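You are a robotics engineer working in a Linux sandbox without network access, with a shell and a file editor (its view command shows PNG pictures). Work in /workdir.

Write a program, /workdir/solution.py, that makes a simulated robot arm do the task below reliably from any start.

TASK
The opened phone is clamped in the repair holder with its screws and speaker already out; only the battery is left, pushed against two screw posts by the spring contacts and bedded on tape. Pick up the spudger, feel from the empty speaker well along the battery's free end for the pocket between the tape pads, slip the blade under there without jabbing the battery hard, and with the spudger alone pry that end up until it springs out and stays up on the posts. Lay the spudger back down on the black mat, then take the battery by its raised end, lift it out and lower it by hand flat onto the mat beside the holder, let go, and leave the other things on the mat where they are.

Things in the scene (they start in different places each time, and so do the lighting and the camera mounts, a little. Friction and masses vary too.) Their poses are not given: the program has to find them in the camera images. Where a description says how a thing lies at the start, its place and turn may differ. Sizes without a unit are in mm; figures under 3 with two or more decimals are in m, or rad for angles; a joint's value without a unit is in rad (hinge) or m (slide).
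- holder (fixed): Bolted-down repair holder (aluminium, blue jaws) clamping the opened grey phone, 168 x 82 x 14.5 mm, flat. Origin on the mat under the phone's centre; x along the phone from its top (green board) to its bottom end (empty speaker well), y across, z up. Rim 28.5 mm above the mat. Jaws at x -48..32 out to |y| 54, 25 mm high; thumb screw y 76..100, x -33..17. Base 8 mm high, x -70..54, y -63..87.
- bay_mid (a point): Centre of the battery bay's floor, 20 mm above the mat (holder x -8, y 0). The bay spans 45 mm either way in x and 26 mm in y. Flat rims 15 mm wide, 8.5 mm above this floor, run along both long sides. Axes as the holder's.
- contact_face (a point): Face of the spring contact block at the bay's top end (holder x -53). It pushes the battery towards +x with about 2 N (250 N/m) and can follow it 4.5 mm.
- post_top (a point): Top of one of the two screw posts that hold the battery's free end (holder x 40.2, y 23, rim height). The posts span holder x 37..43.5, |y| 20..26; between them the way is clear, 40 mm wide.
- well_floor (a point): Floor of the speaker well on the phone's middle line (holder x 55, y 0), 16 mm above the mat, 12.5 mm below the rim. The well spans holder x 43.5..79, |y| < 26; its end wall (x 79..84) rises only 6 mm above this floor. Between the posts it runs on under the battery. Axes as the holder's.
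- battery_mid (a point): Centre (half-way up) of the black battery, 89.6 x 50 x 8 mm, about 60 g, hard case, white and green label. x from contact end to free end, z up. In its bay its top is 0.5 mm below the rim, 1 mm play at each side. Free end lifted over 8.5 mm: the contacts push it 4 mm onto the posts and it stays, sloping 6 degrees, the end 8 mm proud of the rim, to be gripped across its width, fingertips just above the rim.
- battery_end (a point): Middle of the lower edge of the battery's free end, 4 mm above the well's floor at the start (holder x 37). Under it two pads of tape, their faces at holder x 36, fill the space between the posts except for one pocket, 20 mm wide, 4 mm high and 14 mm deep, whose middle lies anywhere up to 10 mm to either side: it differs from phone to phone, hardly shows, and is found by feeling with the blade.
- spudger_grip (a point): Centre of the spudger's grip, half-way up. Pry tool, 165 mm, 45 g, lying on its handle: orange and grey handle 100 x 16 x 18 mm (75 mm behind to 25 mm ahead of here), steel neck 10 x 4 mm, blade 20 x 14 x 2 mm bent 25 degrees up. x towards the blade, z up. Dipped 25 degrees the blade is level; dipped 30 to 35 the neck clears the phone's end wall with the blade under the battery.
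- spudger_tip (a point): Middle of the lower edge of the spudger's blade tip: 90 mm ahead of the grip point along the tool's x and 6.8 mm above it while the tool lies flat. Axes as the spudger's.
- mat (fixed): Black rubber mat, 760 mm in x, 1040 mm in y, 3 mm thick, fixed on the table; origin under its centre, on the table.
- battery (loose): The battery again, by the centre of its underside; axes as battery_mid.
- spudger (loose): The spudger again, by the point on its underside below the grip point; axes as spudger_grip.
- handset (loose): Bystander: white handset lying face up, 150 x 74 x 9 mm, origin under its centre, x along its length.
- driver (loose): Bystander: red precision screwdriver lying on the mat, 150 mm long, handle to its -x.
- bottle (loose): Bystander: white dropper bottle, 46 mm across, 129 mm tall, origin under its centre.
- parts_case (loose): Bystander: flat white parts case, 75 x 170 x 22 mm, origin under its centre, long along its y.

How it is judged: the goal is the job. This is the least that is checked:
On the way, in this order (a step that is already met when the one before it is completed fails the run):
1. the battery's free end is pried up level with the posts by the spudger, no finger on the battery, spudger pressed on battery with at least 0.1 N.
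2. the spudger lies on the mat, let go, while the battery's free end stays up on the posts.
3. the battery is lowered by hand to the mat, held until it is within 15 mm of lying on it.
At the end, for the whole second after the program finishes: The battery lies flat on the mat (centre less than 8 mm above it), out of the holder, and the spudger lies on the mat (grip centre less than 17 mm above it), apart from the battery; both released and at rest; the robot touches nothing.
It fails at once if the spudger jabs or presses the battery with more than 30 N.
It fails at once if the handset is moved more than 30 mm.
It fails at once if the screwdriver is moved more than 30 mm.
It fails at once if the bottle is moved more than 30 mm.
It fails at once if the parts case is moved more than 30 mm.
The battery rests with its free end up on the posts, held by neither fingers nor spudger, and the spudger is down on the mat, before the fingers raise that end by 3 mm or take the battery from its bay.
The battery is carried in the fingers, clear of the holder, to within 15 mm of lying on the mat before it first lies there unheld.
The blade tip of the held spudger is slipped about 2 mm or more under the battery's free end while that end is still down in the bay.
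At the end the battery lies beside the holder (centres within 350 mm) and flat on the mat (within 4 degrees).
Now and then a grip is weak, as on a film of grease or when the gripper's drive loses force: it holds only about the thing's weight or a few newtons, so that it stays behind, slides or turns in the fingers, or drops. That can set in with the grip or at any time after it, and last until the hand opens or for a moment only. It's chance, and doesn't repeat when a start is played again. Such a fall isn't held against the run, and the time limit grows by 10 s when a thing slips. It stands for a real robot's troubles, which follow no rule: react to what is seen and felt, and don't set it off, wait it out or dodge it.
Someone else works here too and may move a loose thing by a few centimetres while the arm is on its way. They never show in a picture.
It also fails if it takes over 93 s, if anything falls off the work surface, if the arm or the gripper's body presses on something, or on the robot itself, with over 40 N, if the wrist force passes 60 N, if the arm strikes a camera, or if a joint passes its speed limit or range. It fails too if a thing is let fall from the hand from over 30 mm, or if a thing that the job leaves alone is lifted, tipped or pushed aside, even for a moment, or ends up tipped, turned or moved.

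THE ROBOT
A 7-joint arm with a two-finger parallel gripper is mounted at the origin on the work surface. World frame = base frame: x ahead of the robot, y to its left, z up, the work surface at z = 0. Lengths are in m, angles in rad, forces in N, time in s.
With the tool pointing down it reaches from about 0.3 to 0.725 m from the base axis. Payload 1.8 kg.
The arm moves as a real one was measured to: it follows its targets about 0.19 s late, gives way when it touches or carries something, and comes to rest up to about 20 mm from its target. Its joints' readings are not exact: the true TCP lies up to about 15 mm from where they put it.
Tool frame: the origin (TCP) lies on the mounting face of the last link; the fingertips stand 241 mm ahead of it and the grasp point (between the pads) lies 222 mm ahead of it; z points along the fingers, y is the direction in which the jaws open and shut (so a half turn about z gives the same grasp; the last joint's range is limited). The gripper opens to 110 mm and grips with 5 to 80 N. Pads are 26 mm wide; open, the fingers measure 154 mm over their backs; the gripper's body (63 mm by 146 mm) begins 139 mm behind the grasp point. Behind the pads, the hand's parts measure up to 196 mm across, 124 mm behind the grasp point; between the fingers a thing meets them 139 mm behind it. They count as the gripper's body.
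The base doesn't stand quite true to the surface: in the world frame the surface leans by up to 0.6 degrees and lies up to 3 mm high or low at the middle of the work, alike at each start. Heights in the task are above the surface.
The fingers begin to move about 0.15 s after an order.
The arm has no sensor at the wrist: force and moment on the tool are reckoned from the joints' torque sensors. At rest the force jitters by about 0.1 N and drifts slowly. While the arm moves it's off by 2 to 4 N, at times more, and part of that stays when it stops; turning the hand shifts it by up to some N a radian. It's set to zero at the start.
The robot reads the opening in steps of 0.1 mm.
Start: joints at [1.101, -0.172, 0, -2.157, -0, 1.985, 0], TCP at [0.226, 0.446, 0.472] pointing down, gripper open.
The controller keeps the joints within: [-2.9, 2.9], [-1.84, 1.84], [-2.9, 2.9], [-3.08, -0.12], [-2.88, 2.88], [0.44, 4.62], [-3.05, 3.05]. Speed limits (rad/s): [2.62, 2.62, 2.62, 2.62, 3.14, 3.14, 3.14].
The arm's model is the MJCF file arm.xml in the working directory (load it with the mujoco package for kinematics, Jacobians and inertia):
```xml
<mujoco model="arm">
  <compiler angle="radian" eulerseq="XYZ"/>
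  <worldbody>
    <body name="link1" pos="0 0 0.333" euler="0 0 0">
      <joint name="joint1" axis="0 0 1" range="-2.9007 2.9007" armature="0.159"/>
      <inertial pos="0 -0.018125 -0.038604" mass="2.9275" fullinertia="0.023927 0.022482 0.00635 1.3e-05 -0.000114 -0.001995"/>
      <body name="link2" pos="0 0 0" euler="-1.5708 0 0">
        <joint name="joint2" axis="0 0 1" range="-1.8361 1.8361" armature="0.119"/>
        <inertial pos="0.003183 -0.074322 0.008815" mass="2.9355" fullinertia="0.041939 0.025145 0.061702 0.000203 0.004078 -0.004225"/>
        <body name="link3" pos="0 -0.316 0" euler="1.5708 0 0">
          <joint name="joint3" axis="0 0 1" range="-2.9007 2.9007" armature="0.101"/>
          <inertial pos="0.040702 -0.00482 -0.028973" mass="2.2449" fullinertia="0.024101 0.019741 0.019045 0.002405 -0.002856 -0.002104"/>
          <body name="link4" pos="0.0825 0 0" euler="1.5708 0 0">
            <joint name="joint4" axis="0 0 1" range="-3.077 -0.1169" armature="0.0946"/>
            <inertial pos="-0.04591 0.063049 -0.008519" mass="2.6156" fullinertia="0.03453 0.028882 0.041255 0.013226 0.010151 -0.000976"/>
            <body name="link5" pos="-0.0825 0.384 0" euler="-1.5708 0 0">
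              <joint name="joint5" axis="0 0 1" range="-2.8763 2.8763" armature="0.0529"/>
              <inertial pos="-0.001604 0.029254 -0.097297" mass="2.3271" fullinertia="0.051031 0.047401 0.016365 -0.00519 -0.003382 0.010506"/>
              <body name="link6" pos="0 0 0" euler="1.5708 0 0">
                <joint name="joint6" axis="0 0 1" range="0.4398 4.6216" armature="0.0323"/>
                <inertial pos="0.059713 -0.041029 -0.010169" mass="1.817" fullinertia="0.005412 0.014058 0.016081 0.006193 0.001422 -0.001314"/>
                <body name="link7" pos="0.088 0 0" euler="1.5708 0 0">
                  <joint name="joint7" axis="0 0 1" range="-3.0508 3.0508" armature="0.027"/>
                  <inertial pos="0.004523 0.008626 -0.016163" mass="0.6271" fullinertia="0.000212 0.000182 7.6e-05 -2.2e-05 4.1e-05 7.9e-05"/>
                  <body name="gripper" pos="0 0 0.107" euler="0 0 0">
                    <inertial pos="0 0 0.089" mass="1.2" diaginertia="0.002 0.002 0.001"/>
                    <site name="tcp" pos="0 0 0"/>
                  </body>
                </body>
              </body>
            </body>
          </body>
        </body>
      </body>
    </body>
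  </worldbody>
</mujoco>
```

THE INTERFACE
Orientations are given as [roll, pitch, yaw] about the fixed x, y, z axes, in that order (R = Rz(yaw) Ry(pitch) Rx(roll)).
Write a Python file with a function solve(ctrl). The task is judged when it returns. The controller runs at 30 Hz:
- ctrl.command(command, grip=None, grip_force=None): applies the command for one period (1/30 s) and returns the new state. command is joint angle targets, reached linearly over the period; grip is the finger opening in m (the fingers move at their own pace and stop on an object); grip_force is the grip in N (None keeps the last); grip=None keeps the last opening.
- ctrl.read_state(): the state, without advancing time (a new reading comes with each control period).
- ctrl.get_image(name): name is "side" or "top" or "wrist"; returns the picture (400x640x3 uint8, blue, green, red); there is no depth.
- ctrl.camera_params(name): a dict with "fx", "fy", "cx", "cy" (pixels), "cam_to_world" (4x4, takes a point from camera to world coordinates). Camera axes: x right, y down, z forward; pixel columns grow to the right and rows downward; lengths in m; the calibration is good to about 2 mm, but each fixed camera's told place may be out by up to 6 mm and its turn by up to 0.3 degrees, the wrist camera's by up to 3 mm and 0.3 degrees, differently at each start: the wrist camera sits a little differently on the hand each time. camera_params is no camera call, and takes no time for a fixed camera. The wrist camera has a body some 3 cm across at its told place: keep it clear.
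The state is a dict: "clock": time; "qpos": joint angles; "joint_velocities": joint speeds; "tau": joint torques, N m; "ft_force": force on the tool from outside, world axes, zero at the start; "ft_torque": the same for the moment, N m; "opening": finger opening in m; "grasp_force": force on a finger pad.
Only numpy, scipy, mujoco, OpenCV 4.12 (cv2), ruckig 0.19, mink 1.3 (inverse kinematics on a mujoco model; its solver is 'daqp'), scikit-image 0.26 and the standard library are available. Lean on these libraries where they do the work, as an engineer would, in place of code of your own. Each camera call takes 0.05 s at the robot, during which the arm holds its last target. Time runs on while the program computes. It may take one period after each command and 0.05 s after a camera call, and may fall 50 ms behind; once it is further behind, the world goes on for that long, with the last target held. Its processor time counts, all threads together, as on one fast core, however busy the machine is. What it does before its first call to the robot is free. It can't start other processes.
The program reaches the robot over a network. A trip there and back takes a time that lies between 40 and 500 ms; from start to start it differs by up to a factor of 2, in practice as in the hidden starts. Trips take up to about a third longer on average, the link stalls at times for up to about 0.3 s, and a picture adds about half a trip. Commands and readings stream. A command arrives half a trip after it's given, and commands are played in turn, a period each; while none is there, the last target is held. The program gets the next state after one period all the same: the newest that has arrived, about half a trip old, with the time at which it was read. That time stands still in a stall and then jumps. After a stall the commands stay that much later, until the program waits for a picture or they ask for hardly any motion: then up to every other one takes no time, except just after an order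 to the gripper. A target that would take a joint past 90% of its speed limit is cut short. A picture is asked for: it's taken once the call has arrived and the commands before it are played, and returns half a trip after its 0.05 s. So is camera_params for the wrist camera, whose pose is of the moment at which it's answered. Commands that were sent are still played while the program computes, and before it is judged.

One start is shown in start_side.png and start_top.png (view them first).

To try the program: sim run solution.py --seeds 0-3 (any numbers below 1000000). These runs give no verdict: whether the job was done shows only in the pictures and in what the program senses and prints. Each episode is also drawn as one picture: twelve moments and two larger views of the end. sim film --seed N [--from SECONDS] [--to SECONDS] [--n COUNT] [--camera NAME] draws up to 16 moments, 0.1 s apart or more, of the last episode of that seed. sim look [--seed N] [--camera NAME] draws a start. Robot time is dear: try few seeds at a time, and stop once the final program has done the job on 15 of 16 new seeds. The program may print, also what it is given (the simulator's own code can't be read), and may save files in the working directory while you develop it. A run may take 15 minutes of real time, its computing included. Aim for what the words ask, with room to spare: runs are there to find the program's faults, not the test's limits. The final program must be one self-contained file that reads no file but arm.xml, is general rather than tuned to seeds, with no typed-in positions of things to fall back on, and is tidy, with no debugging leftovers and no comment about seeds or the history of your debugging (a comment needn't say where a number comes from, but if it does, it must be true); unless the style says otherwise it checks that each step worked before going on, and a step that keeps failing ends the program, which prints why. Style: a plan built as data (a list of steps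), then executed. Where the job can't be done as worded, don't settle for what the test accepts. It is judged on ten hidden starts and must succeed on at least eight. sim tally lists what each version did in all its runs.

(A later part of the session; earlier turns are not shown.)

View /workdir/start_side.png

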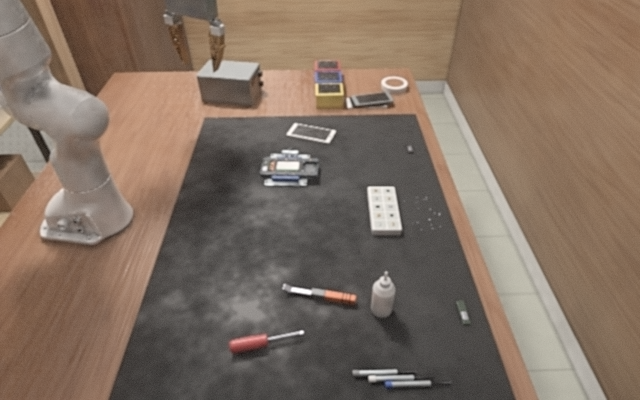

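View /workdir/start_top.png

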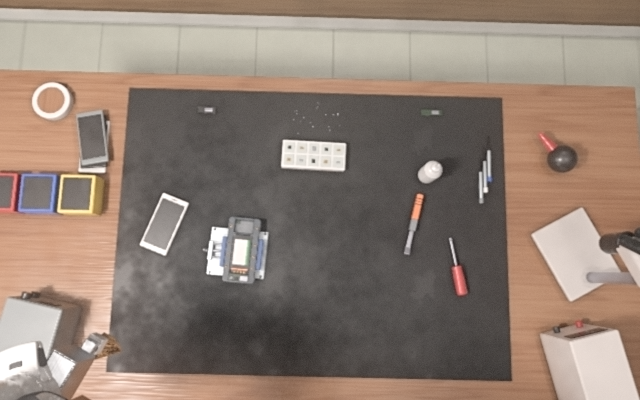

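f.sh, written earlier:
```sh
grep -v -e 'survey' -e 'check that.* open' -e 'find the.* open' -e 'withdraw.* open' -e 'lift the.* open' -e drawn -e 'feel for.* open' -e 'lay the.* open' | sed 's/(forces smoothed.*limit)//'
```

```bash
cd /workdir; ls; wc -l solution.py; sed -n 1,460p solution.py
```

```bash
cd /workdir; sed -n 461,1100p solution.py
```

```bash
cd /workdir; cat dev.py f.sh; sim tally
```

```text
arm.xml
d
dev.py
e0.py
e1.py
e2.py
e3.py
ed.py
f.sh
ident.py
ident2.py
ident3.py
inject.json
inject.off
k1.txt
k2.txt
k3.txt
k4.txt
km.py
kt.py
lib.py
m.png
m0.png
m1.png
m2.png
p.png
p0.png
p1.png
pics
plot.py
show.py
solution.py
start_side.png
start_top.png
t0.py
v1.py
v10.py
v11.py
v2.py
v3.py
v4.py
v5.py
v6.py
v7.py
v8.py
v9.py
1191 solution.py
"""Pry the battery out of the clamped phone with the spudger and lay both on the mat.

The job is the list PLAN at the end of the file. Each step checks its own result and names the
step to go back to if it failed. Lengths are in m; MM converts the sizes written in mm.

Frames all have z up. The "hand" frame lies between the fingertips, with x towards the wrist
camera. Things are found roughly in the top camera and then again, closely, in the wrist camera,
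which shares the errors of the joint readings. Heights are settled by touch.
"""
from collections import Counter, deque
from dataclasses import dataclass
from functools import cached_property
from typing import Callable

import cv2
import mink
import mujoco
import numpy as np
from ruckig import InputParameter, Ruckig, Trajectory
from scipy.interpolate import PchipInterpolator
from scipy.optimize import least_squares
from scipy.spatial.transform import Rotation

DT = 1 / 30
MM = 1e-3
X, Y, Z = np.eye(3)


class StepFailed(Exception):
    """A step's check failed; `resume` overrides the step at which the plan goes on."""

    def __init__(self, why, resume=None):
        super().__init__(why)
        self.resume = resume


def require(condition, why, resume=None):
    if not condition:
        raise StepFailed(why, resume)


# ---------------------------------------------------------------- poses

def pose(position=(0, 0, 0), yaw=0.0, dip=0.0):
    """4x4 pose; a positive dip lowers the x axis."""
    T = np.eye(4)
    T[:3, :3] = Rotation.from_euler("ZY", [yaw, dip]).as_matrix()
    T[:3, 3] = position
    return T


def nudged(T, twist):
    """T shifted by twist[:3] and turned by twist[3:], both in its own axes."""
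    step = np.eye(4)
    step[:3, :3] = Rotation.from_rotvec(twist[3:]).as_matrix()
    step[:3, 3] = twist[:3]
    return T @ step


def shifted(T, offset):
    return pose(offset) @ T


def at_height(T, z):
    return shifted(T, (z - T[2, 3]) * Z)


def apply(T, points):
    return np.asarray(points) @ T[:3, :3].T + T[:3, 3]


def yaw_of(T):
    return np.arctan2(T[1, 0], T[0, 0])


def dip_of(T):
    return -np.arcsin(T[2, 0])


def turn_of(T, near=0.0):
    """The angle from T's x axis to its bearing from the base: what the last joint has to turn."""
    return near + wrap(np.arctan2(T[1, 3], T[0, 3]) - yaw_of(T) - near)


def wrap(angle):
    return (angle + np.pi) % (2 * np.pi) - np.pi


inv = np.linalg.inv
norm = np.linalg.norm
HAND = np.eye(4)


# ---------------------------------------------------------------- the things' shapes

MAT_TOP = 3 * MM

# Holder frame.
RIM = 28.5 * MM
WELL_FLOOR = 16 * MM
PAD_FACE = 36 * MM
INSERTS = np.array([[x, y, 28.5] for x in (-46.1, -15.9, 14.3, 59.9) for y in (-34.5, 34.5)]) * MM
HOLDER_BOXES = np.array([[-84, 84, -41, 41], [-70, 54, -63, 87], [-33, 17, 76, 100]]) * MM
BATTERY_DOWN = pose(np.array([-7.8, 0, 20]) * MM)
BATTERY_UP = pose(np.array([-3.3, 0, 24.4]) * MM, dip=np.radians(-5.7))

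# Spudger frame: the grip point. Battery frame: the centre of the underside.
HANDLE_WIDTH = 16 * MM
HANDLE_HALF_HEIGHT = 9 * MM
BLADE_TIP = pose(np.array([90, 0, 6.8]) * MM)
BATTERY_WIDTH = 50 * MM


class Outline:
    """Points along a thing's edges, each given in mm as (start, end, count), brighter side on the left.

    `channel` names the View's picture that shows them; `reaches` are the pixels searched in each pass.
    """

    def __init__(self, edges, channel, reaches):
        lines = [np.linspace(start, end, count + 2)[1:-1] * MM for start, end, count in edges]
        self.points = np.vstack(lines)
        self.directions = np.vstack([np.tile(line[1] - line[0], (len(line), 1)) for line in lines])
        self.channel, self.reaches = channel, reaches


STEEL_EDGES = [((30, -5, 1), (70, -5, 1), 8), ((70, 5, 1), (30, 5, 1), 8),
               ((73, -7, 0), (89, -7, 7.4), 5), ((89, 7, 7.4), (73, 7, 0), 5),
               ((89.6, -6, 7.7), (89.6, 6, 7.7), 8)]
HANDLE_EDGES = [((-55, -8, 4), (22, -8, 4), 10), ((22, 8, 4), (-55, 8, 4), 10),
                ((-75, 5, 7), (-75, -5, 7), 8)]
LABEL_EDGES = [((-31.2, -19.5, 8), (34.2, -19.5, 8), 12), ((34.2, -19.5, 8), (34.2, 19.5, 8), 12),
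               ((34.2, 19.5, 8), (-31.2, 19.5, 8), 12), ((-31.2, 19.5, 8), (-31.2, -19.5, 8), 12)]
STEEL_OUTLINE = Outline(STEEL_EDGES, "brightness", (10, 5, 3))
SPUDGER_OUTLINE = Outline(STEEL_EDGES + HANDLE_EDGES, "brightness", (10, 5, 3))
LABEL_OUTLINE = Outline(LABEL_EDGES, "white_or_green", (3, 2.5, 2))  # short, to stay off the case's edges
ORANGE_CENTRE = np.array([-41.5, 0, 9]) * MM
LABEL_END = np.array([34.2, 0, 8]) * MM
STRIPE_CENTRE = np.array([1.5, -16.7, 8]) * MM


# ---------------------------------------------------------------- arm

class Kinematics:
    """The arm's model, with a site added for the hand frame."""

    def __init__(self):
        spec = mujoco.MjSpec.from_file("arm.xml")
        spec.body("gripper").add_site(name="hand", pos=[0, 0, 0.241], quat=[0, 1, 0, 0])
        self.model = spec.compile()
        self.model.jnt_range[:] += [0.06, -0.06]
        self.target_range = (self.model.jnt_range + [-0.04, 0.04]).T
        self.model.jnt_range[3, 1] = -0.8   # keeps the elbow from straightening
        self.data = mujoco.MjData(self.model)
        self.config = mink.Configuration(self.model)
        self.exactly = mink.FrameTask("hand", "site", position_cost=1.0, orientation_cost=0.5)
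        self.loosely = mink.FrameTask("hand", "site", position_cost=1.0, orientation_cost=[0.2, 0.2, 0.02])
        self.limits = [mink.ConfigurationLimit(self.model)]

    def hand(self, q):
        self.data.qpos[:] = q
        mujoco.mj_kinematics(self.model, self.data)
        site, T = self.data.site("hand"), np.eye(4)
        T[:3, :3], T[:3, 3] = site.xmat.reshape(3, 3), site.xpos
        return T

    def jacobian_and_inertia(self, q, acceleration):
        """The flange's Jacobian, and the joint torques that the acceleration takes."""
        self.data.qpos[:] = q
        mujoco.mj_fwdPosition(self.model, self.data)
        J, torque = np.zeros((6, 7)), np.zeros(7)
        mujoco.mj_jacSite(self.model, self.data, J[:3], J[3:], self.model.site("tcp").id)
        mujoco.mj_mulM(self.model, self.data, torque, acceleration)
        return J, torque

    def track(self, hand, q, iterations=2, damping=1e-4, task=None):
        """Joint angles near q that put the hand at the given pose."""
        task = task or self.exactly
        task.set_target(mink.SE3.from_matrix(hand))
        self.config.update(q)
        for _ in range(iterations):
            step = mink.solve_ik(self.config, [task], 1.0, "daqp", damping=damping, limits=self.limits)
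            self.config.integrate_inplace(step, 1.0)
        return self.config.q.copy()

    def arc(self, start, goal):
        """Spline over 0..1: the straight way through the joints, corrected so that the hand's bearing,
        radius and height change evenly and it tilts no more than it has to."""
        knots = np.linspace(0, 1, 16)
        joints = np.linspace(start, goal, len(knots))
        ends = [np.r_[np.arctan2(T[1, 3], T[0, 3]), norm(T[:2, 3]), T[2, 3],
                      Rotation.from_matrix((pose(yaw=-yaw_of(T)) @ T)[:3, :3]).as_rotvec()]
                for T in (self.hand(start), self.hand(goal))]
        for i, (bearing, radius, z, *tilt) in enumerate(np.linspace(*ends, len(knots))):
            level = pose([radius * np.cos(bearing), radius * np.sin(bearing), z], yaw_of(self.hand(joints[i])))
            joints[i] = self.track(nudged(level, np.r_[0, 0, 0, tilt]), joints[i], 6, 2e-2, self.loosely)
        return PchipInterpolator(knots, joints)

    def raised(self, q, z):
        """Joint angles with the hand at least that high, as nearly straight above as comes easily."""
        hand = self.hand(q)
        return self.track(at_height(hand, max(z, hand[2, 3])), q, 8, 1e-2)

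    def awkwardness(self, q):
        """Grows near the joints' limits, and as the wrist straightens towards its singularity."""
        margin = np.minimum(q - self.model.jnt_range[:, 0], self.model.jnt_range[:, 1] - q)
        return 15 * np.maximum(0, 0.1 - margin).sum() + 12 * max(0, q[5] - 2.85)

    def posture(self, hand, q_now):
        """Elbow-up joint angles for the pose, or None: quickly reached, and handy down to the mat.

        The last joint cannot turn the hand right round; the elbow swivels aside to make up the rest.
        """
        bearing, turn = np.arctan2(hand[1, 3], hand[0, 3]), turn_of(hand)
        guesses = [q_now, np.array([bearing, 0.3, 0, -2.1, 0, 2.4, np.clip(turn, -2.7, 2.7)])]
        if abs(turn) > 2.0:
            guesses += [np.array([bearing + side * swivel, lean, -side * swivel, -2.4, side * 1.4, 2.8, side * 1.7])
                        for side in (-1, 1) for swivel, lean in ((0.3, 0.3), (0.8, 0.3), (1.3, 0.5), (1.4, 0.7))]
        lower = at_height(hand, max(hand[2, 3] - 0.07, 0.005))
        best, best_cost = None, np.inf
        for guess in guesses:
            q = self.track(hand, guess, 14, 3e-3)
            if abs(self.hand(q) - hand).max() < 1e-3:
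                q_lower = self.track(lower, q, 5, 1e-3)
                cost = (np.max(abs(q - q_now) / Arm.JOINT_SPEED) + 2 * abs(q[1] * np.sin(q[2])) + abs(q[2])
                        + self.awkwardness(q) + self.awkwardness(q_lower))
                if cost < best_cost:
                    best, best_cost = q, cost
        return best


def profile(length, speed, acceleration, jerk):
    """Jerk-limited rest-to-rest motion over that length, sampled once per control period."""
    request = InputParameter(1)
    request.current_position, request.target_position = [0.0], [length]
    request.max_velocity, request.max_acceleration, request.max_jerk = [speed], [acceleration], [jerk]
    motion = Trajectory(1)
    Ruckig(1).calculate(request, motion)
    times = np.minimum(np.arange(1, np.ceil(motion.duration / DT) + 1) * DT, motion.duration)
    return [motion.at_time(t)[0][0] for t in times]


class Arm:
    """Makes the soft arm follow a reference, by offsetting the targets for sag, friction and lag.

    The gains and torques below were fitted to recorded free motions of this arm.
    """
    JOINT_STIFFNESS = np.diag([40.0, 30, 50, 25, 35, 25, 10])
    FLANGE_STIFFNESS = np.diag([400.0] * 3 + [15.0] * 3)
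    JOINT_DAMPING = np.diag([4.4, 6.3, 5.4, 5.3, 3.3, 2.35, 1.2])
    FLANGE_DAMPING = np.diag([37.0] * 3 + [2.0] * 3)
    FRICTION = np.array([0.83, 1.2, 0.76, 0.85, 0.83, 0.62, 0.37])
    TORQUE_OFFSET = np.array([0.22, 0.4, 0.0, -0.27, 0.06, 0.07, -0.05])
    SAG_FORCE, SAG_ARM = 4.6, 0.08

    JOINT_SPEED = np.array([1.2, 1.2, 1.2, 1.2, 1.8, 1.8, 2.1])
    JOINT_ACCELERATION = np.array([2.5, 2.5, 2.5, 2.5, 4, 4, 4])

    def __init__(self, ctrl, kinematics):
        self.ctrl, self.kin = ctrl, kinematics
        self.state = ctrl.read_state()
        self.ref = np.array(self.state["qpos"])
        self.velocity = np.zeros(7)
        self.trim = np.zeros(7)
        self.order = {}
        self.grip_force = self.closed_to = 0
        self.recent = deque(maxlen=5)

    def where(self, tool=HAND):
        """Measured pose of a frame that moves with the hand."""
        return self.kin.hand(self.state["qpos"]) @ tool

    def aim(self, tool=HAND):
        """Reference pose of that frame."""
        return self.kin.hand(self.ref) @ tool

    def shortfall(self, tool=HAND):
        return (self.aim(tool) - self.where(tool))[:3, 3]

    def tick(self, q, learn=False):
        """One control period towards q. With `learn`, the error left is integrated away."""
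        velocity = (q - self.ref) / DT
        J, inertia = self.kin.jacobian_and_inertia(q, (velocity - self.velocity) / DT)
        stiffness = self.JOINT_STIFFNESS + J.T @ self.FLANGE_STIFFNESS @ J
        damping = self.JOINT_DAMPING + J.T @ self.FLANGE_DAMPING @ J
        error = q - self.state["qpos"]
        if learn:
            self.trim = np.clip(self.trim + stiffness @ error * DT / 0.5, -0.6, 0.6)
        lever = -self.SAG_ARM * self.kin.hand(q)[:3, 2]
        sag = self.SAG_FORCE * J.T @ np.r_[Z, np.cross(lever, Z)]
        friction = 0.95 * self.FRICTION * np.clip((error + 0.2 * velocity) / 6e-4, -1, 1)
        torque = self.TORQUE_OFFSET + self.trim + sag + friction + damping @ velocity + inertia
        target = np.clip(q + np.linalg.solve(stiffness, torque), *self.kin.target_range)
        self.ref, self.velocity = q, velocity
        self.state = self.ctrl.command(target, **self.order)
        self.order = {}
        if not self.recent or self.state["clock"] > self.recent[-1][0]:
            self.recent.append((self.state["clock"], self.where()[:3, 3], self.state["opening"]))

    def next_joints(self, hand, q):
        """Joint angles for the next pose of a path that the arm can follow smoothly from q."""
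        following = self.kin.track(hand, q)
        require(abs(self.kin.hand(following) - hand).max() < 3e-3 and np.all(abs(following - q) < self.JOINT_SPEED * DT),
                "the path leads out of reach")
        return following

    def put(self, T, tool=HAND):
        self.tick(self.next_joints(T @ inv(tool), self.ref))

    def catch_up(self):
        """Returns once the commands sent so far are played; the wrist camera answers only then."""
        self.tick(self.ref)
        self.ctrl.camera_params("wrist")
        self.recent.clear()

    def is_still(self):
        return len(self.recent) == 5 and norm(self.recent[-1][1] - self.recent[0][1]) < 0.25 * MM

    def settle(self, tolerance=None, tool=HAND):
        """Waits for rest and, in free space, for the given accuracy."""
        self.catch_up()
        for i in range(45):
            self.tick(self.ref, learn=tolerance is not None and i > 4)
            if self.is_still() and (tolerance is None or norm(self.shortfall(tool)) < tolerance):
                return

    def swing(self, start, goal):
        """Path between two postures, on which the hand keeps to an even arc round the base."""
        if abs(goal - start).max() < 1e-3:
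            return []
        route = self.kin.arc(start, goal)
        rate = abs(route(np.linspace(0, 1, 60), 1)).max(axis=0) + 1e-6
        speed, acceleration = np.min(self.JOINT_SPEED / rate), np.min(self.JOINT_ACCELERATION / rate)
        return [route(s) for s in profile(1.0, speed, acceleration, 6 * acceleration)]

    def follow(self, path):
        for q in path:
            self.tick(q)

    def line(self, T, tool=HAND, speed=0.25):
        """Moves the tool frame straight to T, more slowly if the joints could not keep up."""
        start = self.aim(tool)
        relative = inv(start) @ T
        twist = np.r_[relative[:3, 3], Rotation.from_matrix(relative[:3, :3]).as_rotvec()]
        length = max(norm(twist[:3]), 0.25 * norm(twist[3:]), 1e-6)
        for slowdown in (1, 2, 4):
            path = [self.ref]
            try:
                for s in profile(length, speed / slowdown, 0.7, 5.0):
                    path.append(self.next_joints(nudged(start, twist * s / length) @ inv(tool), path[-1]))
            except StepFailed:
                continue
            return self.follow(path[1:])
        raise StepFailed("the path leads out of reach")

    def touch(self, direction, limit, tool=HAND, speed=0.02):
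        """Advances until something holds the tool back, and stays pressed on it with a few newtons.

        Returns False if nothing was met within `limit`.
        """
        start, travel = self.aim(tool), 0.0
        while True:
            self.recent.clear()
            while travel < limit:
                travel += speed * DT
                self.put(shifted(start, travel * direction), tool)
                held_back = self.shortfall(tool) @ direction
                advance = (self.recent[-1][1] - self.recent[0][1]) @ direction
                stopped = len(self.recent) == 5 and advance < speed * DT
                if held_back > 0.6 * speed + 4 * MM or (stopped and held_back > 5 * MM):
                    break
            self.settle()
            if self.shortfall(tool) @ direction > 3 * MM:
                return True
            if travel >= limit:
                return False

    def set_fingers(self, opening, force=40):
        """Orders the fingers along with the next command."""
        self.order = {"grip": opening, "grip_force": force}
        self.grip_force = force

    def wait_for_fingers(self):
        for _ in range(8):
            self.tick(self.ref)
        self.catch_up()
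        for _ in range(60):
            self.tick(self.ref)
            if len(self.recent) == 5 and abs(self.recent[-1][2] - self.recent[0][2]) < 0.25 * MM:
                break
        self.closed_to = self.state["opening"]

    def holds(self, width):
        """Whether a thing of that width is between the fingers; the soft pads give a few mm."""
        return -10 * MM < self.state["opening"] - width < 2 * MM

    def holds_firmly(self, width):
        """Whether, besides, the grip has its force and the fingers have not crept since they closed."""
        crept = abs(self.state["opening"] - self.closed_to) > 1.3 * MM
        return self.holds(width) and self.state["grasp_force"] > 0.5 * self.grip_force and not crept


# ---------------------------------------------------------------- vision

class View:
    """A picture with the pose of its camera."""

    def __init__(self, image, params):
        self.image = image
        self.camera = np.array(params["cam_to_world"])
        self.focal = np.array([params["fx"], params["fy"]])
        self.centre = np.array([params["cx"], params["cy"]])

    @cached_property
    def brightness(self):
        # Closing fills the grooves in the spudger's handle, which would pass for its end.
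        closed = cv2.morphologyEx(self.image.max(axis=2), cv2.MORPH_CLOSE, np.ones((3, 3)))
        return cv2.GaussianBlur(closed.astype(np.float32), (0, 0), 0.7)

    @cached_property
    def white_or_green(self):
        """Shows the label as one bright patch, stripe included, and dims the copper next to it."""
        blue, green, red = self.channels()
        return cv2.GaussianBlur(np.clip(green + 1.2 * (green - np.maximum(red, blue)), 0, 250), (0, 0), 0.7)

    def project(self, points):
        local = apply(inv(self.camera), points)
        return local[..., :2] / local[..., 2:] * self.focal + self.centre

    def on_plane(self, pixels, z):
        rays = np.c_[(pixels - self.centre) / self.focal, np.ones(len(pixels))] @ self.camera[:3, :3].T
        return self.camera[:3, 3] + rays * (z - self.camera[2, 3]) / rays[:, 2:]

    def sample(self, pixels, picture=None):
        picture = self.brightness if picture is None else picture
        return cv2.remap(picture, pixels.astype(np.float32), None, cv2.INTER_LINEAR, borderMode=cv2.BORDER_REPLICATE)

    def mean_brightness(self, points):
        return self.sample(self.project(points)[None]).mean()

    def channels(self):
        return cv2.split(self.image.astype(np.float32))

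    def bars(self, mask, z, lengths, widths):
        """(centre, direction) on the plane z of each bar-shaped blob of that size, longest first."""
        count, labels, stats, _ = cv2.connectedComponentsWithStats(mask.astype(np.uint8))
        found = []
        for i in range(1, count):
            left, top, width, height, area = stats[i]
            if not 15 <= area <= 6000:
                continue
            pixels = np.argwhere(labels[top:top + height, left:left + width] == i)[:, ::-1] + [left, top]
            points = self.on_plane(pixels, z)
            centre = points.mean(axis=0)
            axes = np.linalg.svd(points - centre, full_matrices=False)[2]
            size = np.ptp(points @ axes.T, axis=0)
            if lengths[0] < size[0] < lengths[1] and widths[0] < size[1] < widths[1] and within_reach(centre):
                found.append((size[0], centre, axes[0]))
        return [bar[1:] for bar in sorted(found, key=lambda bar: -bar[0])]
```

```text

def within_reach(point):
    return 0.25 < norm(point[:2]) < 0.85 and point[0] > 0.2 and abs(point[1]) < 0.5


def fit_outline(views, T, shape, spread):
    """Refines the pose T so that the shape's edges lie on the pictures' edges.

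    `spread` is how far T may be out along and about its own axes. Returns the pose and the share
    of the outline that was found.
    """
    points = shape.points
    twist = np.zeros(6)
    for reach in shape.reaches:
        steps = np.arange(-reach - 1, reach + 1.01, 0.5)
        current, marks = nudged(T, twist), []
        for view in views:
            pixels = view.project(apply(current, points))
            along = view.project(apply(current, points + 0.2 * shape.directions)) - pixels
            inward = np.c_[along[:, 1], -along[:, 0]] / norm(along, axis=1, keepdims=True)
            profiles = view.sample(pixels[:, None] + steps[:, None] * inward[:, None], getattr(view, shape.channel))
            rise = profiles[:, 4:] - profiles[:, :-4]
            best = rise.argmax(axis=1)
            peak = rise.max(axis=1, keepdims=True)
            weights = np.maximum(rise - 0.6 * peak, 1e-6) * (abs(np.arange(rise.shape[1]) - best[:, None]) <= 3)
            offset = weights @ steps[2:-2] / weights.sum(axis=1)
            marks.append((view, pixels + offset[:, None] * inward, inward, peak[:, 0] > 12))

        def misses(twist):
            world = apply(nudged(T, twist), points)
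            return np.concatenate([((view.project(world) - edge) * inward).sum(axis=1)[seen]
                                   for view, edge, inward, seen in marks])

        def residuals(scaled):
            miss = misses(scaled * spread)
            return np.r_[miss / (1 + 2 * miss ** 2) ** 0.25, 1.2 * scaled]

        twist = spread * least_squares(residuals, twist / spread, max_nfev=10).x
    return nudged(T, twist), np.sum(1 / (1 + (misses(twist) / 1.5) ** 4)) / (len(points) * len(views))


def both_ways(bar, feature):
    """The two flat poses of a thing that has this bar, along its x, at the point `feature`."""
    centre, axis = bar
    return [pose(centre, np.arctan2(axis[1], axis[0]) + turn) @ pose(-feature) for turn in (0, np.pi)]


def spot_holder(view):
    """Rough pose of the holder, from its two blue jaws; its base sticks out on the +y side."""
    blue, _, red = view.channels()
    for threshold in (22, 16, 30, 12):
        jaws = view.bars(blue - red > threshold, MAT_TOP + 25 * MM, (0.055, 0.105), (0.003, 0.03))
        for i, (a, _) in enumerate(jaws):
            for b, _ in jaws[:i]:
                if abs(norm(a - b) - 0.096) < 0.012:
                    yaw = np.arctan2(*(a - b)[1::-1])
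                    options = [at_height(pose((a + b) / 2, yaw + turn) @ pose(8 * MM * X), MAT_TOP)
                               for turn in (np.pi / 2, -np.pi / 2)]
                    base = np.array([[x, 74, 8] for x in (-58, -50, -42, 26, 34, 42)]) * MM
                    return max(options, key=lambda T: view.mean_brightness(apply(T, base)))
    raise StepFailed("the holder is not in the top picture")


def brass_rings(view, holder, leeway):
    """Places, in the holder's frame, of the rings that are seen on the plane of the phone's rim."""
    cell = 0.5 * MM
    low, high = INSERTS.min(axis=0) - leeway - 8 * MM, INSERTS.max(axis=0) + leeway + 8 * MM
    x, y = np.meshgrid(np.arange(low[0], high[0], cell), np.arange(low[1], high[1], cell), indexing="ij")
    blue, _, red = view.channels()
    plane = view.sample(view.project(apply(holder, np.dstack([x, y, np.full_like(x, RIM)]))), 2 * red - blue)
    radius = np.hypot(*np.mgrid[-9:10, -9:10]) * cell
    ring = cv2.GaussianBlur(((radius > 1.4 * MM) & (radius < 3.0 * MM)).astype(np.float32), (0, 0), 1.0)
    match = cv2.matchTemplate(plane, ring, cv2.TM_CCOEFF_NORMED)
    contrast = cv2.matchTemplate(plane, ring - ring.mean(), cv2.TM_CCORR) / (ring.var() * ring.size)
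    peaks = (match == cv2.dilate(match, np.ones((11, 11)))) & (match > 0.65) & (contrast > 30)
    i, j = np.add(np.nonzero(peaks[1:-1, 1:-1]), 1)

    def vertex(before, after):
        return 0.5 * (before - after) / (before + after - 2 * match[i, j] - 1e-9)

    return np.c_[low[0] + (i + 9 + vertex(match[i - 1, j], match[i + 1, j])) * cell,
                 low[1] + (j + 9 + vertex(match[i, j - 1], match[i, j + 1])) * cell, np.full(len(i), RIM)]


def measure_holder(view, guess, leeway, lean_weight=10):
    """Pose of the holder, from the brass inserts in the phone's rims."""
    spots = brass_rings(view, guess, leeway)
    require(len(spots) >= 4, "the phone's inserts are not in the wrist picture")
    pixels = view.project(apply(guess, spots))
    best, T = -1, guess
    for yaw in np.radians(np.arange(-8, 8.1, 2)):
        turned = apply(pose(yaw=yaw), INSERTS)
        offsets = (spots[:, None] - turned).reshape(-1, 3)
        for offset in offsets[norm(offsets, axis=1) < leeway]:
            gaps = norm(spots[:, None] - turned - offset, axis=2).min(axis=0)
            score = np.maximum(0, 1 - (gaps / (6 * MM)) ** 2).sum()
            if score > best:
                best, T = score, guess @ pose(offset, yaw)
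    for gate in (6, 3, 1.5):
        gaps = norm(pixels[:, None] - view.project(apply(T, INSERTS)), axis=2)
        seen = gaps.min(axis=0) < gate
        require(seen.sum() >= 4, "too few of the phone's inserts match")
        matches = pixels[gaps.argmin(axis=0)[seen]]

        def misses(twist):
            moved = nudged(T, twist)
            lean = (inv(guess) @ moved)[:2, 2]
            return np.r_[(view.project(apply(moved, INSERTS[seen])) - matches).ravel(), lean_weight * lean]

        T = nudged(T, least_squares(misses, np.zeros(6), x_scale=0.01, loss="soft_l1", f_scale=0.5).x)
    return T


def spot_spudger(view):
    """Rough poses that the spudger may have, lying flat: from its orange handle, then from its shape."""
    blue, green, red = view.channels()
    warmth = red - blue
    orange = (warmth > np.where(red > 225, 15, 55)) & (green - blue > 0.18 * warmth) & (red > 130)
    orange = cv2.morphologyEx(orange.astype(np.uint8), cv2.MORPH_CLOSE, np.ones((5, 5)))
    bright = cv2.morphologyEx(view.brightness, cv2.MORPH_TOPHAT, np.ones((41, 41))) > 50
    bright = cv2.morphologyEx(bright.astype(np.uint8), cv2.MORPH_CLOSE, np.ones((5, 5)))
    top = MAT_TOP + 2 * HANDLE_HALF_HEIGHT
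    front = np.array([[x, 0, 4] for x in range(-2, 70, 4)]) * MM
    poses = [max(both_ways(bar, ORANGE_CENTRE), key=lambda T: view.mean_brightness(apply(T, front)))
             for bar in view.bars(orange, top, (0.04, 0.095), (0.008, 0.034))]
    for bar in view.bars(bright, top, (0.135, 0.19), (0.01, 0.035)):
        poses += [T for T in both_ways(bar, HANDLE_HALF_HEIGHT * Z)
                  if view.sample(view.project(apply(T, [[ORANGE_CENTRE]])), warmth * (green > blue + 8)) > 10]
    return poses


def spot_battery(view, z):
    """Rough poses that the battery may have, its underside at z, from the label's green stripe."""
    blue, green, red = view.channels()
    label = np.array([[x, y, 8] for x in (-20, 0, 20) for y in (-6, 2, 10)]) * MM
    return [max(both_ways(bar, STRIPE_CENTRE), key=lambda T: view.mean_brightness(apply(T, label)))
            for bar in view.bars(green - (red + blue) / 2 > 28, z + 8 * MM, (0.035, 0.085), (0.001, 0.014))]


def best_fit(views, guesses, shape, spread, least):
    """The guess whose outline fits best, refined; None if less than that share of it is found."""
    fits = [fit_outline(views, T, shape, spread) for T in guesses]
    T, share = max(fits, key=lambda fit: fit[1], default=(None, 0))
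    return T if share >= least else None


def spread_of(mm, degrees):
    return np.r_[np.array(mm) * MM, np.radians(degrees)]


class MatMap:
    """Where the mat is free and where the bottle stands, from the top picture."""
    CELL = 4 * MM

    def __init__(self, view):
        self.origin = np.array([0.1, -0.6, MAT_TOP])
        i, j = np.mgrid[:225, :300]
        self.cells = np.dstack([i, j, 0 * i]) * self.CELL
        picture = view.sample(view.project(self.origin + self.cells), cv2.GaussianBlur(view.image, (0, 0), 0.8))
        bright = picture.max(axis=2)
        background = cv2.morphologyEx(bright, cv2.MORPH_OPEN, np.ones((25, 25)))
        sharp = cv2.morphologyEx(bright, cv2.MORPH_GRADIENT, np.ones((3, 3))) > 40
        plain = ~((sharp & (bright - background > 45)) | (np.ptp(picture, axis=2) > 35))
        regions = cv2.connectedComponents(plain.astype(np.uint8), connectivity=4)[1]
        self.taken = regions != np.bincount(regions[plain]).argmax()

    def tall(self):
        """Whatever may be the bottle: the patches between 32 and 66 mm wide."""
        depth = self.distance_to(~self.taken)
        return (self.distance_to(depth > 16 * MM) < 18 * MM) & (self.distance_to(depth > 33 * MM) > 45 * MM)

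    def boxes(self, T, boxes, margin=0.0):
        local = apply(inv(T), self.origin + self.cells)
        x, y = local[..., 0], local[..., 1]
        return np.any([(x > x0 - margin) & (x < x1 + margin) & (y > y0 - margin) & (y < y1 + margin)
                       for x0, x1, y0, y1 in boxes], axis=0)

    def distance_to(self, mask):
        return np.minimum(cv2.distanceTransform((~mask).astype(np.uint8), cv2.DIST_L2, 5), 1000) * self.CELL

    def clearance(self, points, taken):
        cells = np.rint((points[..., :2] - self.origin[:2]) / self.CELL).astype(int)
        cells = np.clip(cells, 0, np.array(taken.shape) - 1)
        return self.distance_to(taken)[cells[..., 0], cells[..., 1]]

    def free_place(self, near, turn, footprint, taken, reach):
        """A flat pose close to `near` with room round the footprint, at that turn from its bearing."""
        spots = (self.origin + self.cells[::3, ::3]).reshape(-1, 3)
        distance = norm(spots[:, :2] - near[:2], axis=1)
        radius = norm(spots[:, :2], axis=1)
        keep = (radius > 0.38) & (radius < 0.7) & (distance < reach)
        spots, distance = spots[keep], distance[keep]
        yaw = np.arctan2(spots[:, 1], spots[:, 0]) - turn
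        covered = (spots[:, 0] + 1j * spots[:, 1])[:, None] + np.exp(1j * yaw)[:, None] * (footprint @ [1, 1j])
        room = self.clearance(np.dstack([covered.real, covered.imag]), taken).min(axis=1)
        best = np.argmax(np.minimum(room, 35 * MM) - 0.1 * distance)
        require(room[best] > 10 * MM, "there is no free place on the mat")
        return pose(spots[best], yaw[best])


def grid(x0, x1, y0, y1):
    """Points that cover a rectangle given in mm."""
    return np.array([[x, y] for x in np.linspace(x0, x1, 2 + (x1 - x0) // 15)
                     for y in np.linspace(y0, y1, 2 + (y1 - y0) // 15)]) * MM


# ---------------------------------------------------------------- the job

PRY_DIP = np.radians(30)
HOVER = 0.085
OVER_BOTTLE = 0.19
BESIDE = 0.22
PAD_HALF_WIDTH = 13 * MM
FINGER_CLEARANCE = 0.8 * MM
SPUDGER_GRASP = pose(np.array([8, 0, -8.2]) * MM)       # the hand, in the spudger's frame
BATTERY_GRASP = np.array([31, 0, 1]) * MM               # the fingertips, in the battery's frame
SPUDGER_BOX = np.array([[-75, 90, -8, 8]]) * MM
BATTERY_BOX = np.array([[-45, 45, -50, 50]]) * MM
SPUDGER_FOOTPRINT = np.vstack([grid(-80, 85, -8, 8), grid(-13, 13, -45, 45)])
BATTERY_FOOTPRINT = np.vstack([grid(-45, 45, -25, 25), grid(18, 44, -50, 50)])

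# Holder x of the blade's tip: going down into the well, between probes, and fully in the pocket.
ENTRY, STANDOFF, INSERTED = 42.5 * MM, 39 * MM, 24 * MM
# Holder y of the probes. The blade has 6 mm of play in the pocket, so they are 4 mm apart.
PROBES = np.array([8, 4, 0, -4, -8, -10.5, -6, -2, 2, 6, 10.5]) * MM


class Job:
    """The steps of the plan, and what they have found out so far."""

    def __init__(self, ctrl):
        self.ctrl = ctrl
        self.arm = Arm(ctrl, Kinematics())
        self.map = None
        self.holder = self.spudger = self.battery = None    # poses in the world
        self.held = None            # pose of the held thing in the hand
        self.pinch = HAND           # where the wrist camera sees the middle between the fingertips
        self.mat_height = MAT_TOP   # as the fingertips felt it
        self.holder_measured = False
        self.pocket = None          # holder y at which the blade went in
        self.pried = False
        self.battery_source = None  # hand pose in which the battery was gripped

    # -- shared looks

    def look(self, camera="wrist"):
        return View(self.ctrl.get_image(camera), self.ctrl.camera_params(camera))

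    def two_looks(self):
        """Wrist pictures from here and from a little aside, which together show height and tilt."""
        views = [self.look()]
        self.arm.line(self.arm.aim() @ pose(35 * MM * Y))
        self.arm.settle()
        return views + [self.look()]

    def search(self, what, spot, shape):
        """Looks all over the mat for a thing that is not where it was."""
        for height in (HOVER, 0.26):
            self.arm.follow(self.arm.swing(self.arm.ref, self.arm.kin.raised(self.arm.ref, height)))
            self.arm.settle()
            for camera in ("wrist", "top", "side"):
                view = self.look(camera)
                found = best_fit([view], spot(view), shape, spread_of([10, 10, 5], [3, 5, 8]), 0.6)
                if found is not None:
                    return pose(found[:3, 3], yaw_of(found))
        raise StepFailed(f"the {what} is nowhere to be seen")

    def update_holder(self, view, leeway, lean_weight=10):
        seen = measure_holder(view, self.holder, leeway, lean_weight)
        if not self.holder_measured:
            self.map.origin[:2] += (seen - self.holder)[:2, 3]
        self.holder, self.holder_measured = seen, True

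    def on_holder(self, T, reach):
        """Whether a thing that reaches that far either way along its x lies over the holder."""
        axis = apply(T, np.linspace(-reach, reach, 9)[:, None] * X)
        return self.map.clearance(axis, self.map.boxes(self.holder, HOLDER_BOXES)).min() < 5 * MM

    def battery_is_up(self, view):
        """Whether the free end of the label is nearer to its raised place than to its place in the bay."""
        down, up = self.holder @ BATTERY_DOWN, self.holder @ BATTERY_UP
        seen = best_fit([view], [down, up], LABEL_OUTLINE, spread_of([3, 1.5, 1], [1, 3, 2]), 0.45)
        require(seen is not None, "the battery's label is not seen in the bay")
        low, high, now = (view.project(apply(T, LABEL_END)) for T in (down, up, seen))
        return (now - low) @ (high - low) > 0.65 * norm(high - low) ** 2

    def blade_in_hand(self, least):
        """The spudger's pose in the hand, if that share of its steel is seen about where it should be."""
        view, hand = self.look(), self.arm.where()
        seen = best_fit([view], [hand @ self.held], STEEL_OUTLINE, spread_of([5, 4, 0.3], [0.1, 0.3, 1]), least)
        return None if seen is None else inv(hand) @ seen

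    # -- shared moves
< truncated lines 294-332 >
... lets go; returns the thing's pose."""
        arm = self.arm
        if not askew:
            arm.line(at_height(arm.aim(), self.mat_height + 13 * MM))
        reached = arm.touch(-Z, arm.aim()[2, 3] - self.mat_height + 20 * MM, speed=0.04 if askew else 0.02)
        require(reached, "the hand did not find the mat")
        require(arm.holds(width), "the thing fell on the way down")
        if arm.where()[2, 3] > self.mat_height + 10 * MM:
            # One end came down first: a light grip lets the thing swivel flat.
            arm.set_fingers(0.0, 5)
            arm.line(at_height(arm.aim(), self.mat_height + 2 * MM), speed=0.04)
            arm.settle()
        arm.line(at_height(arm.aim(), arm.where()[2, 3] - 1 * MM))
        lies = arm.where(self.held)
        self.let_go(width + 22 * MM)
        return lies

    def let_go(self, opening):
        self.arm.set_fingers(opening)
        self.arm.wait_for_fingers()
        self.held = None
        self.rise_to(HOVER)

    def free_place(self, near, turn, footprint, taken, reach):
        taken = taken | self.map.taken | self.map.boxes(self.holder, HOLDER_BOXES)
        return self.map.free_place(near[:3, 3], turn, footprint, taken, reach)

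    # -- the blade

    @property
    def tip(self):
        return self.held @ BLADE_TIP

    def tip_position(self):
        """Measured place of the blade's tip in the holder's frame."""
        return (inv(self.holder) @ self.arm.where(self.tip))[:3, 3]

    def tip_pose(self, x, y, z):
        return self.holder @ pose([x, y, z], np.pi, PRY_DIP)

    def move_tip(self, x, y, z, speed=0.25):
        self.arm.line(self.tip_pose(x, y, z), self.tip, speed)

    def unloaded_tip_height(self, y):
        """Height of what the tip presses on. The spudger flexes in the pads, so the press is eased
        and the two readings are extrapolated to no load."""
        arm = self.arm
        pressed, load = self.tip_position()[2], -arm.shortfall(self.tip)[2]
        self.move_tip(ENTRY, y, pressed - 1 * MM, 0.03)
        arm.settle()
        eased, load_left = self.tip_position()[2], -arm.shortfall(self.tip)[2]
        return eased + load_left * np.clip((eased - pressed) / max(load - load_left, 1 * MM), 0, 1.5)

    def check_spudger_grip(self):
        require(self.arm.holds_firmly(HANDLE_WIDTH), "the grip on the spudger has failed")

    def leave_well(self):
        """Draws the blade back from under the battery, below its raised end, and then up."""
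        x, y, z = self.tip_position()
        if z < 0.05 and norm([x - ENTRY, y]) < 0.04:
            if x < STANDOFF:
                z = min(z, WELL_FLOOR + 6 * MM)
                self.move_tip(x + 2 * MM, y, z, 0.03)
                self.move_tip(48 * MM, y, z + 1 * MM, 0.05)
            self.move_tip(52 * MM, y, 0.058)

    # -- steps with the spudger

    def survey(self):
        view = self.look("top")
        self.holder = spot_holder(view)
        self.spudger = best_fit([view], spot_spudger(view), SPUDGER_OUTLINE,
                                spread_of([8, 8, 1], [0.3, 0.3, 6]), 0.5)
        require(self.spudger is not None, "the spudger is not in the top picture")
        self.map = MatMap(view)
        self.map.taken &= ~(self.map.boxes(self.holder, HOLDER_BOXES, 15 * MM)
                            | self.map.boxes(self.spudger, SPUDGER_BOX, 15 * MM))

    def see_spudger(self):
        view = self.look()
        guesses = spot_spudger(view) + ([] if self.spudger is None else [self.spudger])
        return best_fit([view], guesses, SPUDGER_OUTLINE, spread_of([10, 10, 8], [0.3, 0.3, 6]), 0.6)

    def spudger_grasp(self):
        """The hand in the spudger's frame: square to the handle, or slanted if only that is in reach."""
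        towards_base = -np.sign(self.spudger[:2, 0] @ self.spudger[:2, 3])
        for slant in towards_base * np.array([0, 0.2, 0.4, 0.6]):
            grasp = SPUDGER_GRASP @ pose(PAD_HALF_WIDTH * abs(np.sin(slant)) * Z, dip=slant)
            hand = self.hand_for(grasp)
            farther = shifted(hand, 15 * MM * hand[:3, 3] / norm(hand[:3, 3]))
            if self.arm.kin.posture(at_height(farther, HOVER), self.arm.ref) is not None:
                return grasp
        raise StepFailed("the spudger lies out of reach")

    def hand_for(self, grasp):
        """Hand pose for that grasp. If the spudger points at the base, the last joint stops some
        degrees short of its limit, and the closing jaws turn the handle the rest of the way."""
        hand = self.spudger @ grasp
        turn = turn_of(hand, 0.1 * self.arm.ref[6] / np.pi)
        return hand @ pose(yaw=turn - np.clip(turn, -2.88, 2.88)) if abs(dip_of(hand)) < 0.05 else hand

    def find_spudger(self):
        arm = self.arm
        arm.set_fingers(0.09)
        if self.spudger is None:
            self.spudger = self.search("spudger", spot_spudger, SPUDGER_OUTLINE)
        self.travel(at_height(self.hand_for(self.spudger_grasp()), HOVER))
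        arm.settle()
        if self.holder_measured and self.on_holder(self.spudger, 90 * MM):
            views = self.two_looks()
            guesses = [shifted(T, lift * Z) @ pose(dip=dip) for T in spot_spudger(views[0])[:2] + [self.spudger]
                       for lift, dip in ((0, 0), (15 * MM, -0.25), (25 * MM, 0))]
            self.spudger = best_fit(views, guesses, SPUDGER_OUTLINE, spread_of([10, 10, 15], [0.1, 15, 6]), 0.45)
        else:
            self.spudger = self.see_spudger()
        require(self.spudger is not None, "the spudger is not seen lying blade up under the hand")

    def grasp_spudger(self):
        arm = self.arm
        flat = abs(dip_of(self.spudger)) < 0.05 and self.spudger[2, 3] < self.mat_height + 24 * MM
        on_mat = flat or not self.on_holder(self.spudger, 90 * MM)
        grasp = self.spudger_grasp()
        arm.set_fingers(0.055)
        for _ in range(3):
            self.descend(shifted(self.hand_for(grasp), 24 * MM * Z))
            arm.settle(1.5 * MM)
            if not on_mat:
                break
            before, self.spudger = self.spudger, self.see_spudger()
            require(self.spudger is not None, "the spudger is not between the fingers")
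            if norm((self.spudger - before)[:2, 3]) < 8 * MM:
                break
        arm.set_fingers(0.04)
        self.grip_at(self.hand_for(grasp), HAND, HANDLE_WIDTH, 80, 18 * MM if on_mat else 0)
        self.held = inv(grasp)
        if on_mat:
            self.mat_height = arm.where(self.held)[2, 3] - HANDLE_HALF_HEIGHT

    def lift_spudger(self):
        arm = self.arm
        if abs(dip_of(self.spudger)) > 0.05:
            # It leans on the holder, and its blade may be under the battery.
            backwards = -pose(yaw=yaw_of(self.spudger))[:3, 0]
            arm.line(shifted(arm.aim(), 15 * MM * backwards + 3 * MM * Z), speed=0.06)
        self.rise_to(0.075)
        arm.settle()
        self.check_spudger_grip()
        if self.pried:
            return
        require(abs(dip_of(self.held)) < 0.05, "the spudger is gripped at a slant")
        seen = self.blade_in_hand(0.7)
        require(seen is not None, "the spudger does not sit straight in the fingers")
        self.held, self.pinch = seen, pose(seen[1, 3] * Y)

    def lower_blade_into_well(self):
        arm = self.arm
        self.travel(self.tip_pose(-5 * MM, 0, 0.07), self.tip)
        arm.settle()
        self.check_spudger_grip()
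        view = self.look()
        self.update_holder(view, 35 * MM)
        if self.pocket is not None and self.battery_is_up(view):
            self.pried = True
            return
        y = PROBES[0] if self.pocket is None else self.pocket
        self.move_tip(ENTRY, y, RIM + 12 * MM)
        arm.settle(0.8 * MM, self.tip)
        self.check_spudger_grip()
        view = self.look()
        self.update_holder(view, 6 * MM, 80)
        sight = self.tip[:3, 3] - apply(inv(arm.where()), view.camera[:3, 3])
        self.move_tip(ENTRY, y, WELL_FLOOR + 8 * MM, 0.06)
        require(arm.touch(-Z, 22 * MM, self.tip), "the blade did not find the well's floor")
        error = self.unloaded_tip_height(y) - WELL_FLOOR
        self.check_spudger_grip()
        require(abs(error) < 9 * MM, "the blade did not stop on the well's floor")
        # The camera gave the line of sight to the tip; the floor tells how far along it the tip is.
        self.held = shifted(self.held, -error * sight / (arm.where()[2, :3] @ sight))

    def feel_for_pocket(self):
        """Pushes the blade lightly along the floor at one place after another, until it goes in."""
        arm = self.arm
        z = WELL_FLOOR - 3.5 * MM
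        for y in PROBES if self.pocket is None else [self.pocket, *PROBES]:
            self.move_tip(STANDOFF, y, z, 0.04)
            self.move_tip(INSERTED, y, z, 0.03)
            arm.settle()
            if self.tip_position()[0] < PAD_FACE - 4.5 * MM:
                # Flexing can pass for going in; only a free blade follows a further push.
                self.move_tip(INSERTED - 4 * MM, y, z, 0.03)
                arm.settle()
            self.check_spudger_grip()
            if self.tip_position()[0] < PAD_FACE - 9 * MM:
                self.pocket = self.tip_position()[1]
                return
            self.move_tip(PAD_FACE, y, z, 0.06)
        raise StepFailed("the blade found no pocket")

    def pry(self):
        """Raises the blade, a little more each time, until the battery's end is seen to be up."""
        arm = self.arm
        z = WELL_FLOOR - 1 * MM
        self.move_tip(INSERTED, self.pocket, z)
        for lift in np.array([12.5, 16, 19.5, 23]) * MM:
            while self.tip_position()[2] < WELL_FLOOR + lift - 2.5 * MM:
                z += 12 * MM * DT
                arm.put(self.tip_pose(INSERTED, self.pocket, z), self.tip)
                self.check_spudger_grip()
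                require(arm.shortfall(self.tip)[2] < 25 * MM, "the battery's end does not give")
            z = WELL_FLOOR + lift
            self.move_tip(INSERTED + 1 * MM, self.pocket, z)
            arm.settle()
            if self.battery_is_up(self.look()):
                return
        raise StepFailed("the battery's end did not come up")

    def withdraw_blade(self):
        self.leave_well()
        self.arm.settle()
        self.pried = self.battery_is_up(self.look())
        require(self.pried, "the battery's end did not stay up")

    def lay_spudger_down(self):
        """Lays the spudger down close by, but leaves the best place free for the battery."""
        arm = self.arm
        require(arm.holds(HANDLE_WIDTH), "the spudger has dropped")
        battery = self.holder @ BATTERY_UP
        for_battery = self.free_place(battery, turn_of(battery), BATTERY_FOOTPRINT, False, BESIDE)
        reserved = self.pried and self.map.boxes(for_battery, BATTERY_BOX)
        turn = np.clip(turn_of(arm.aim(), arm.ref[6]), -2.3, 2.3)
        place = self.free_place(arm.aim(), turn, SPUDGER_FOOTPRINT, reserved, 0.5)
        self.travel(at_height(place, 0.07) @ inv(SPUDGER_GRASP), self.held)
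        arm.settle()
        require(arm.holds(HANDLE_WIDTH), "the spudger has dropped")
        seen = self.blade_in_hand(0.8)
        straight = seen is not None and norm((seen - self.held)[:3, 3]) < 3 * MM
        self.spudger = self.set_down(HANDLE_WIDTH, askew=not straight)

    def check_spudger_lies(self):
        self.arm.settle()
        self.spudger = self.see_spudger()
        require(self.spudger is not None, "the spudger is not where it was laid")

    # -- steps with the battery

    @staticmethod
    def easy_way_round(hand):
        """The jaws grip alike after half a turn; of the two poses, the one the wrist turns less for."""
        return hand if abs(turn_of(hand)) < np.pi / 2 else hand @ pose(yaw=np.pi)

    def find_battery(self):
        arm = self.arm
        disturbed = self.battery is not None
        expected = self.battery if disturbed else self.holder @ BATTERY_UP
        arm.set_fingers(0.09)
        above = self.easy_way_round(pose([*expected[:2, 3], HOVER], yaw_of(expected)))
        self.travel(above @ pose(-25 * MM * X))
        arm.settle()
        if disturbed:
            views = self.two_looks()
            guesses = [T for z in np.arange(0, 36, 7) * MM for T in spot_battery(views[0], self.mat_height + z)[:1]]
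            seen = best_fit(views, guesses, LABEL_OUTLINE, spread_of([5, 5, 6], [8, 8, 4]), 0.5)
            require(seen is not None, "the battery is not under the hand")
            self.battery = pose(seen[:3, 3], yaw_of(seen), dip_of(seen))
            in_holder = inv(self.holder) @ seen
            self.pried = norm((in_holder - BATTERY_DOWN)[:3, 3]) > 4 * MM or abs(dip_of(in_holder)) > 0.05
        else:
            view = self.look()
            self.update_holder(view, 25 * MM)
            self.pried = self.battery_is_up(view)
            self.battery = self.holder @ BATTERY_UP
        if not self.pried:
            self.battery = None
            raise StepFailed("the battery's end is not up on the posts", resume="find the spudger")

    def grasp_battery(self):
        """Grips the higher end across its width, with the hand square to the holder's base."""
        arm = self.arm
        end = -1 if dip_of(self.battery) > 0.04 else 1
        spot = inv(self.holder) @ self.battery @ pose(BATTERY_GRASP * [end, 1, 1])
        grasp = self.easy_way_round(self.holder @ pose(spot[:3, 3], yaw_of(spot)))
        arm.set_fingers(0.068)
        self.descend(shifted(grasp, 22 * MM * Z), self.pinch)
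        self.grip_at(grasp, self.pinch, BATTERY_WIDTH, 30, 10 * MM)
        self.battery_source = arm.aim()
        self.held = inv(arm.where()) @ self.battery

    def lift_battery(self):
        arm = self.arm
        arm.line(shifted(arm.aim(), 3 * MM * self.battery[:3, 0] + 8 * MM * Z), speed=0.04)
        clear = max(arm.aim(self.held)[2, 3] + 10 * MM, self.holder[2, 3] + RIM + 12 * MM)
        arm.line(pose([*arm.aim(self.held)[:2, 3], clear], yaw_of(self.battery)), self.held)
        arm.settle()
        require(arm.holds_firmly(BATTERY_WIDTH), "the grip on the battery has failed")
        view, hand = self.look(), arm.where()
        hanging = [hand @ pose(dip=sag * np.sign(self.held[0, 3])) @ self.held for sag in (0, 0.2, 0.3, 0.4, 0.5)]
        level, *sagged = (fit_outline([view], T, LABEL_OUTLINE, spread_of([2, 2, 1.5], [1, 2, 2]))[1] for T in hanging)
        require(level > max(0.3, max(sagged) - 0.1), "the battery did not come up level with the hand")

    def lay_battery_down(self):
        arm = self.arm
        battery = arm.aim(self.held)
        taken = self.map.boxes(self.spudger, SPUDGER_BOX)
        place = self.free_place(battery, turn_of(battery), BATTERY_FOOTPRINT, taken, BESIDE)
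        arm.line(at_height(place, battery[2, 3]), self.held)
        require(arm.holds(BATTERY_WIDTH), "the battery has dropped")
        self.battery = self.set_down(BATTERY_WIDTH)

    def check_battery_lies(self):
```

```text
import sys,pickle,time,os,json,traceback,types
S=types.ModuleType('S');sys.modules['S']=S
exec(compile(open('solution.py').read(),'solution.py','exec'),S.__dict__)
import numpy as np, dataclasses
np.set_printoptions(precision=1,suppress=True,linewidth=160)
def solve(ctrl):
    log=[];imgs=[];cur={'tag':'','job':None}
    tick=S.Arm.tick
    def t2(self,*a,**k):
        tick(self,*a,**k);j=cur['job']
        log.append(dict(self.state,ref=self.ref,tag=cur['tag'],holder=j.holder,held=j.held,trim=self.trim))
    S.Arm.tick=t2
    look=S.Job.look
    def l2(self,camera='wrist'):
        v=look(self,camera);imgs.append(dict(tag=cur['tag'],cam=camera,image=v.image,params=dict(cam_to_world=v.camera,fx=v.focal[0],fy=v.focal[1],cx=v.centre[0],cy=v.centre[1]),state=self.arm.state,holder=self.holder,held=self.held,spudger=self.spudger,battery=self.battery));return v
    S.Job.look=l2
    st0=S.Arm.settle
    def s2(self,*a,**k):
        st0(self,*a,**k)
        if cur['tag'].startswith('feel'): print('      probe',cur['job'].tip_position()*1e3)
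    S.Arm.settle=s2
    bf=S.best_fit
    def b2(views,guesses,shape,spread,least):
        fits=[S.fit_outline(views,T,shape,spread) for T in guesses];T,sh=max(fits,key=lambda f:f[1],default=(None,0))
        if sh<least+.15: print(f'      fit {cur["tag"]} share {sh:.2f}/{least}')
        return T if sh>=least else None
    S.best_fit=b2
    def wrapstep(st):
        def f(job):
            cur['tag']=st.name;cur['job']=job
            try: return st.action(job)
            finally:
                s=job.arm.state;x=''
                if job.held is not None and job.holder is not None: x=f"tip {job.tip_position()*1e3} held {job.held[:3,3]*1e3}"
                print(f"{s['clock']:5.1f} {st.name} open {s['opening']*1e3:.1f} gf {s['grasp_force']:.0f} {x}")
        return dataclasses.replace(st,action=f)
    S.PLAN[:]=[wrapstep(s) for s in S.PLAN]
    if os.path.exists('inject.py'): exec(open('inject.py').read(),dict(S=S,cur=cur,ctrl=ctrl,np=np,log=log))
    try: S.solve(ctrl)
    except Exception: print(traceback.format_exc())
    h=imgs[0]['params']['cam_to_world'];fn=f"d/r_{int(abs(h[:3,3].sum())*1e6)%10000:04d}.pkl";print(fn)
    pickle.dump((log,imgs),open(fn,'wb'))
grep -v -e 'survey' -e 'check that.* open' -e 'find the.* open' -e 'withdraw.* open' -e 'lift the.* open' -e drawn -e 'feel for.* open' -e 'lay the.* open' | sed 's/(forces smoothed.*limit)//'
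version 1, e0.py: 4 runs, on seeds 0-3; peak wrist force 0 N, highest fall 0 mm, largest shift of a thing to be left alone 0 mm
version 2, e1.py: 2 runs, on seeds 1-2; peak wrist force 19 N, highest fall 0 mm, largest shift of a thing to be left alone 0 mm
version 3, e2.py: 2 runs, on seeds 3-4; peak wrist force 4 N, highest fall 0 mm, largest shift of a thing to be left alone 0 mm
version 4, dev.py: 4 runs, on seeds 1-2; peak wrist force 9 N, highest fall 0 mm, largest shift of a thing to be left alone 0 mm
version 5, e3.py: 1 runs, on seeds 2; peak wrist force 3 N, highest fall 0 mm, largest shift of a thing to be left alone 0 mm
version 6, dev.py: 30 runs, on seeds 5-11,20-31; peak wrist force 64 N, highest fall 45 mm, largest shift of a thing to be left alone 0 mm
The program as it stands hasn't run.
```

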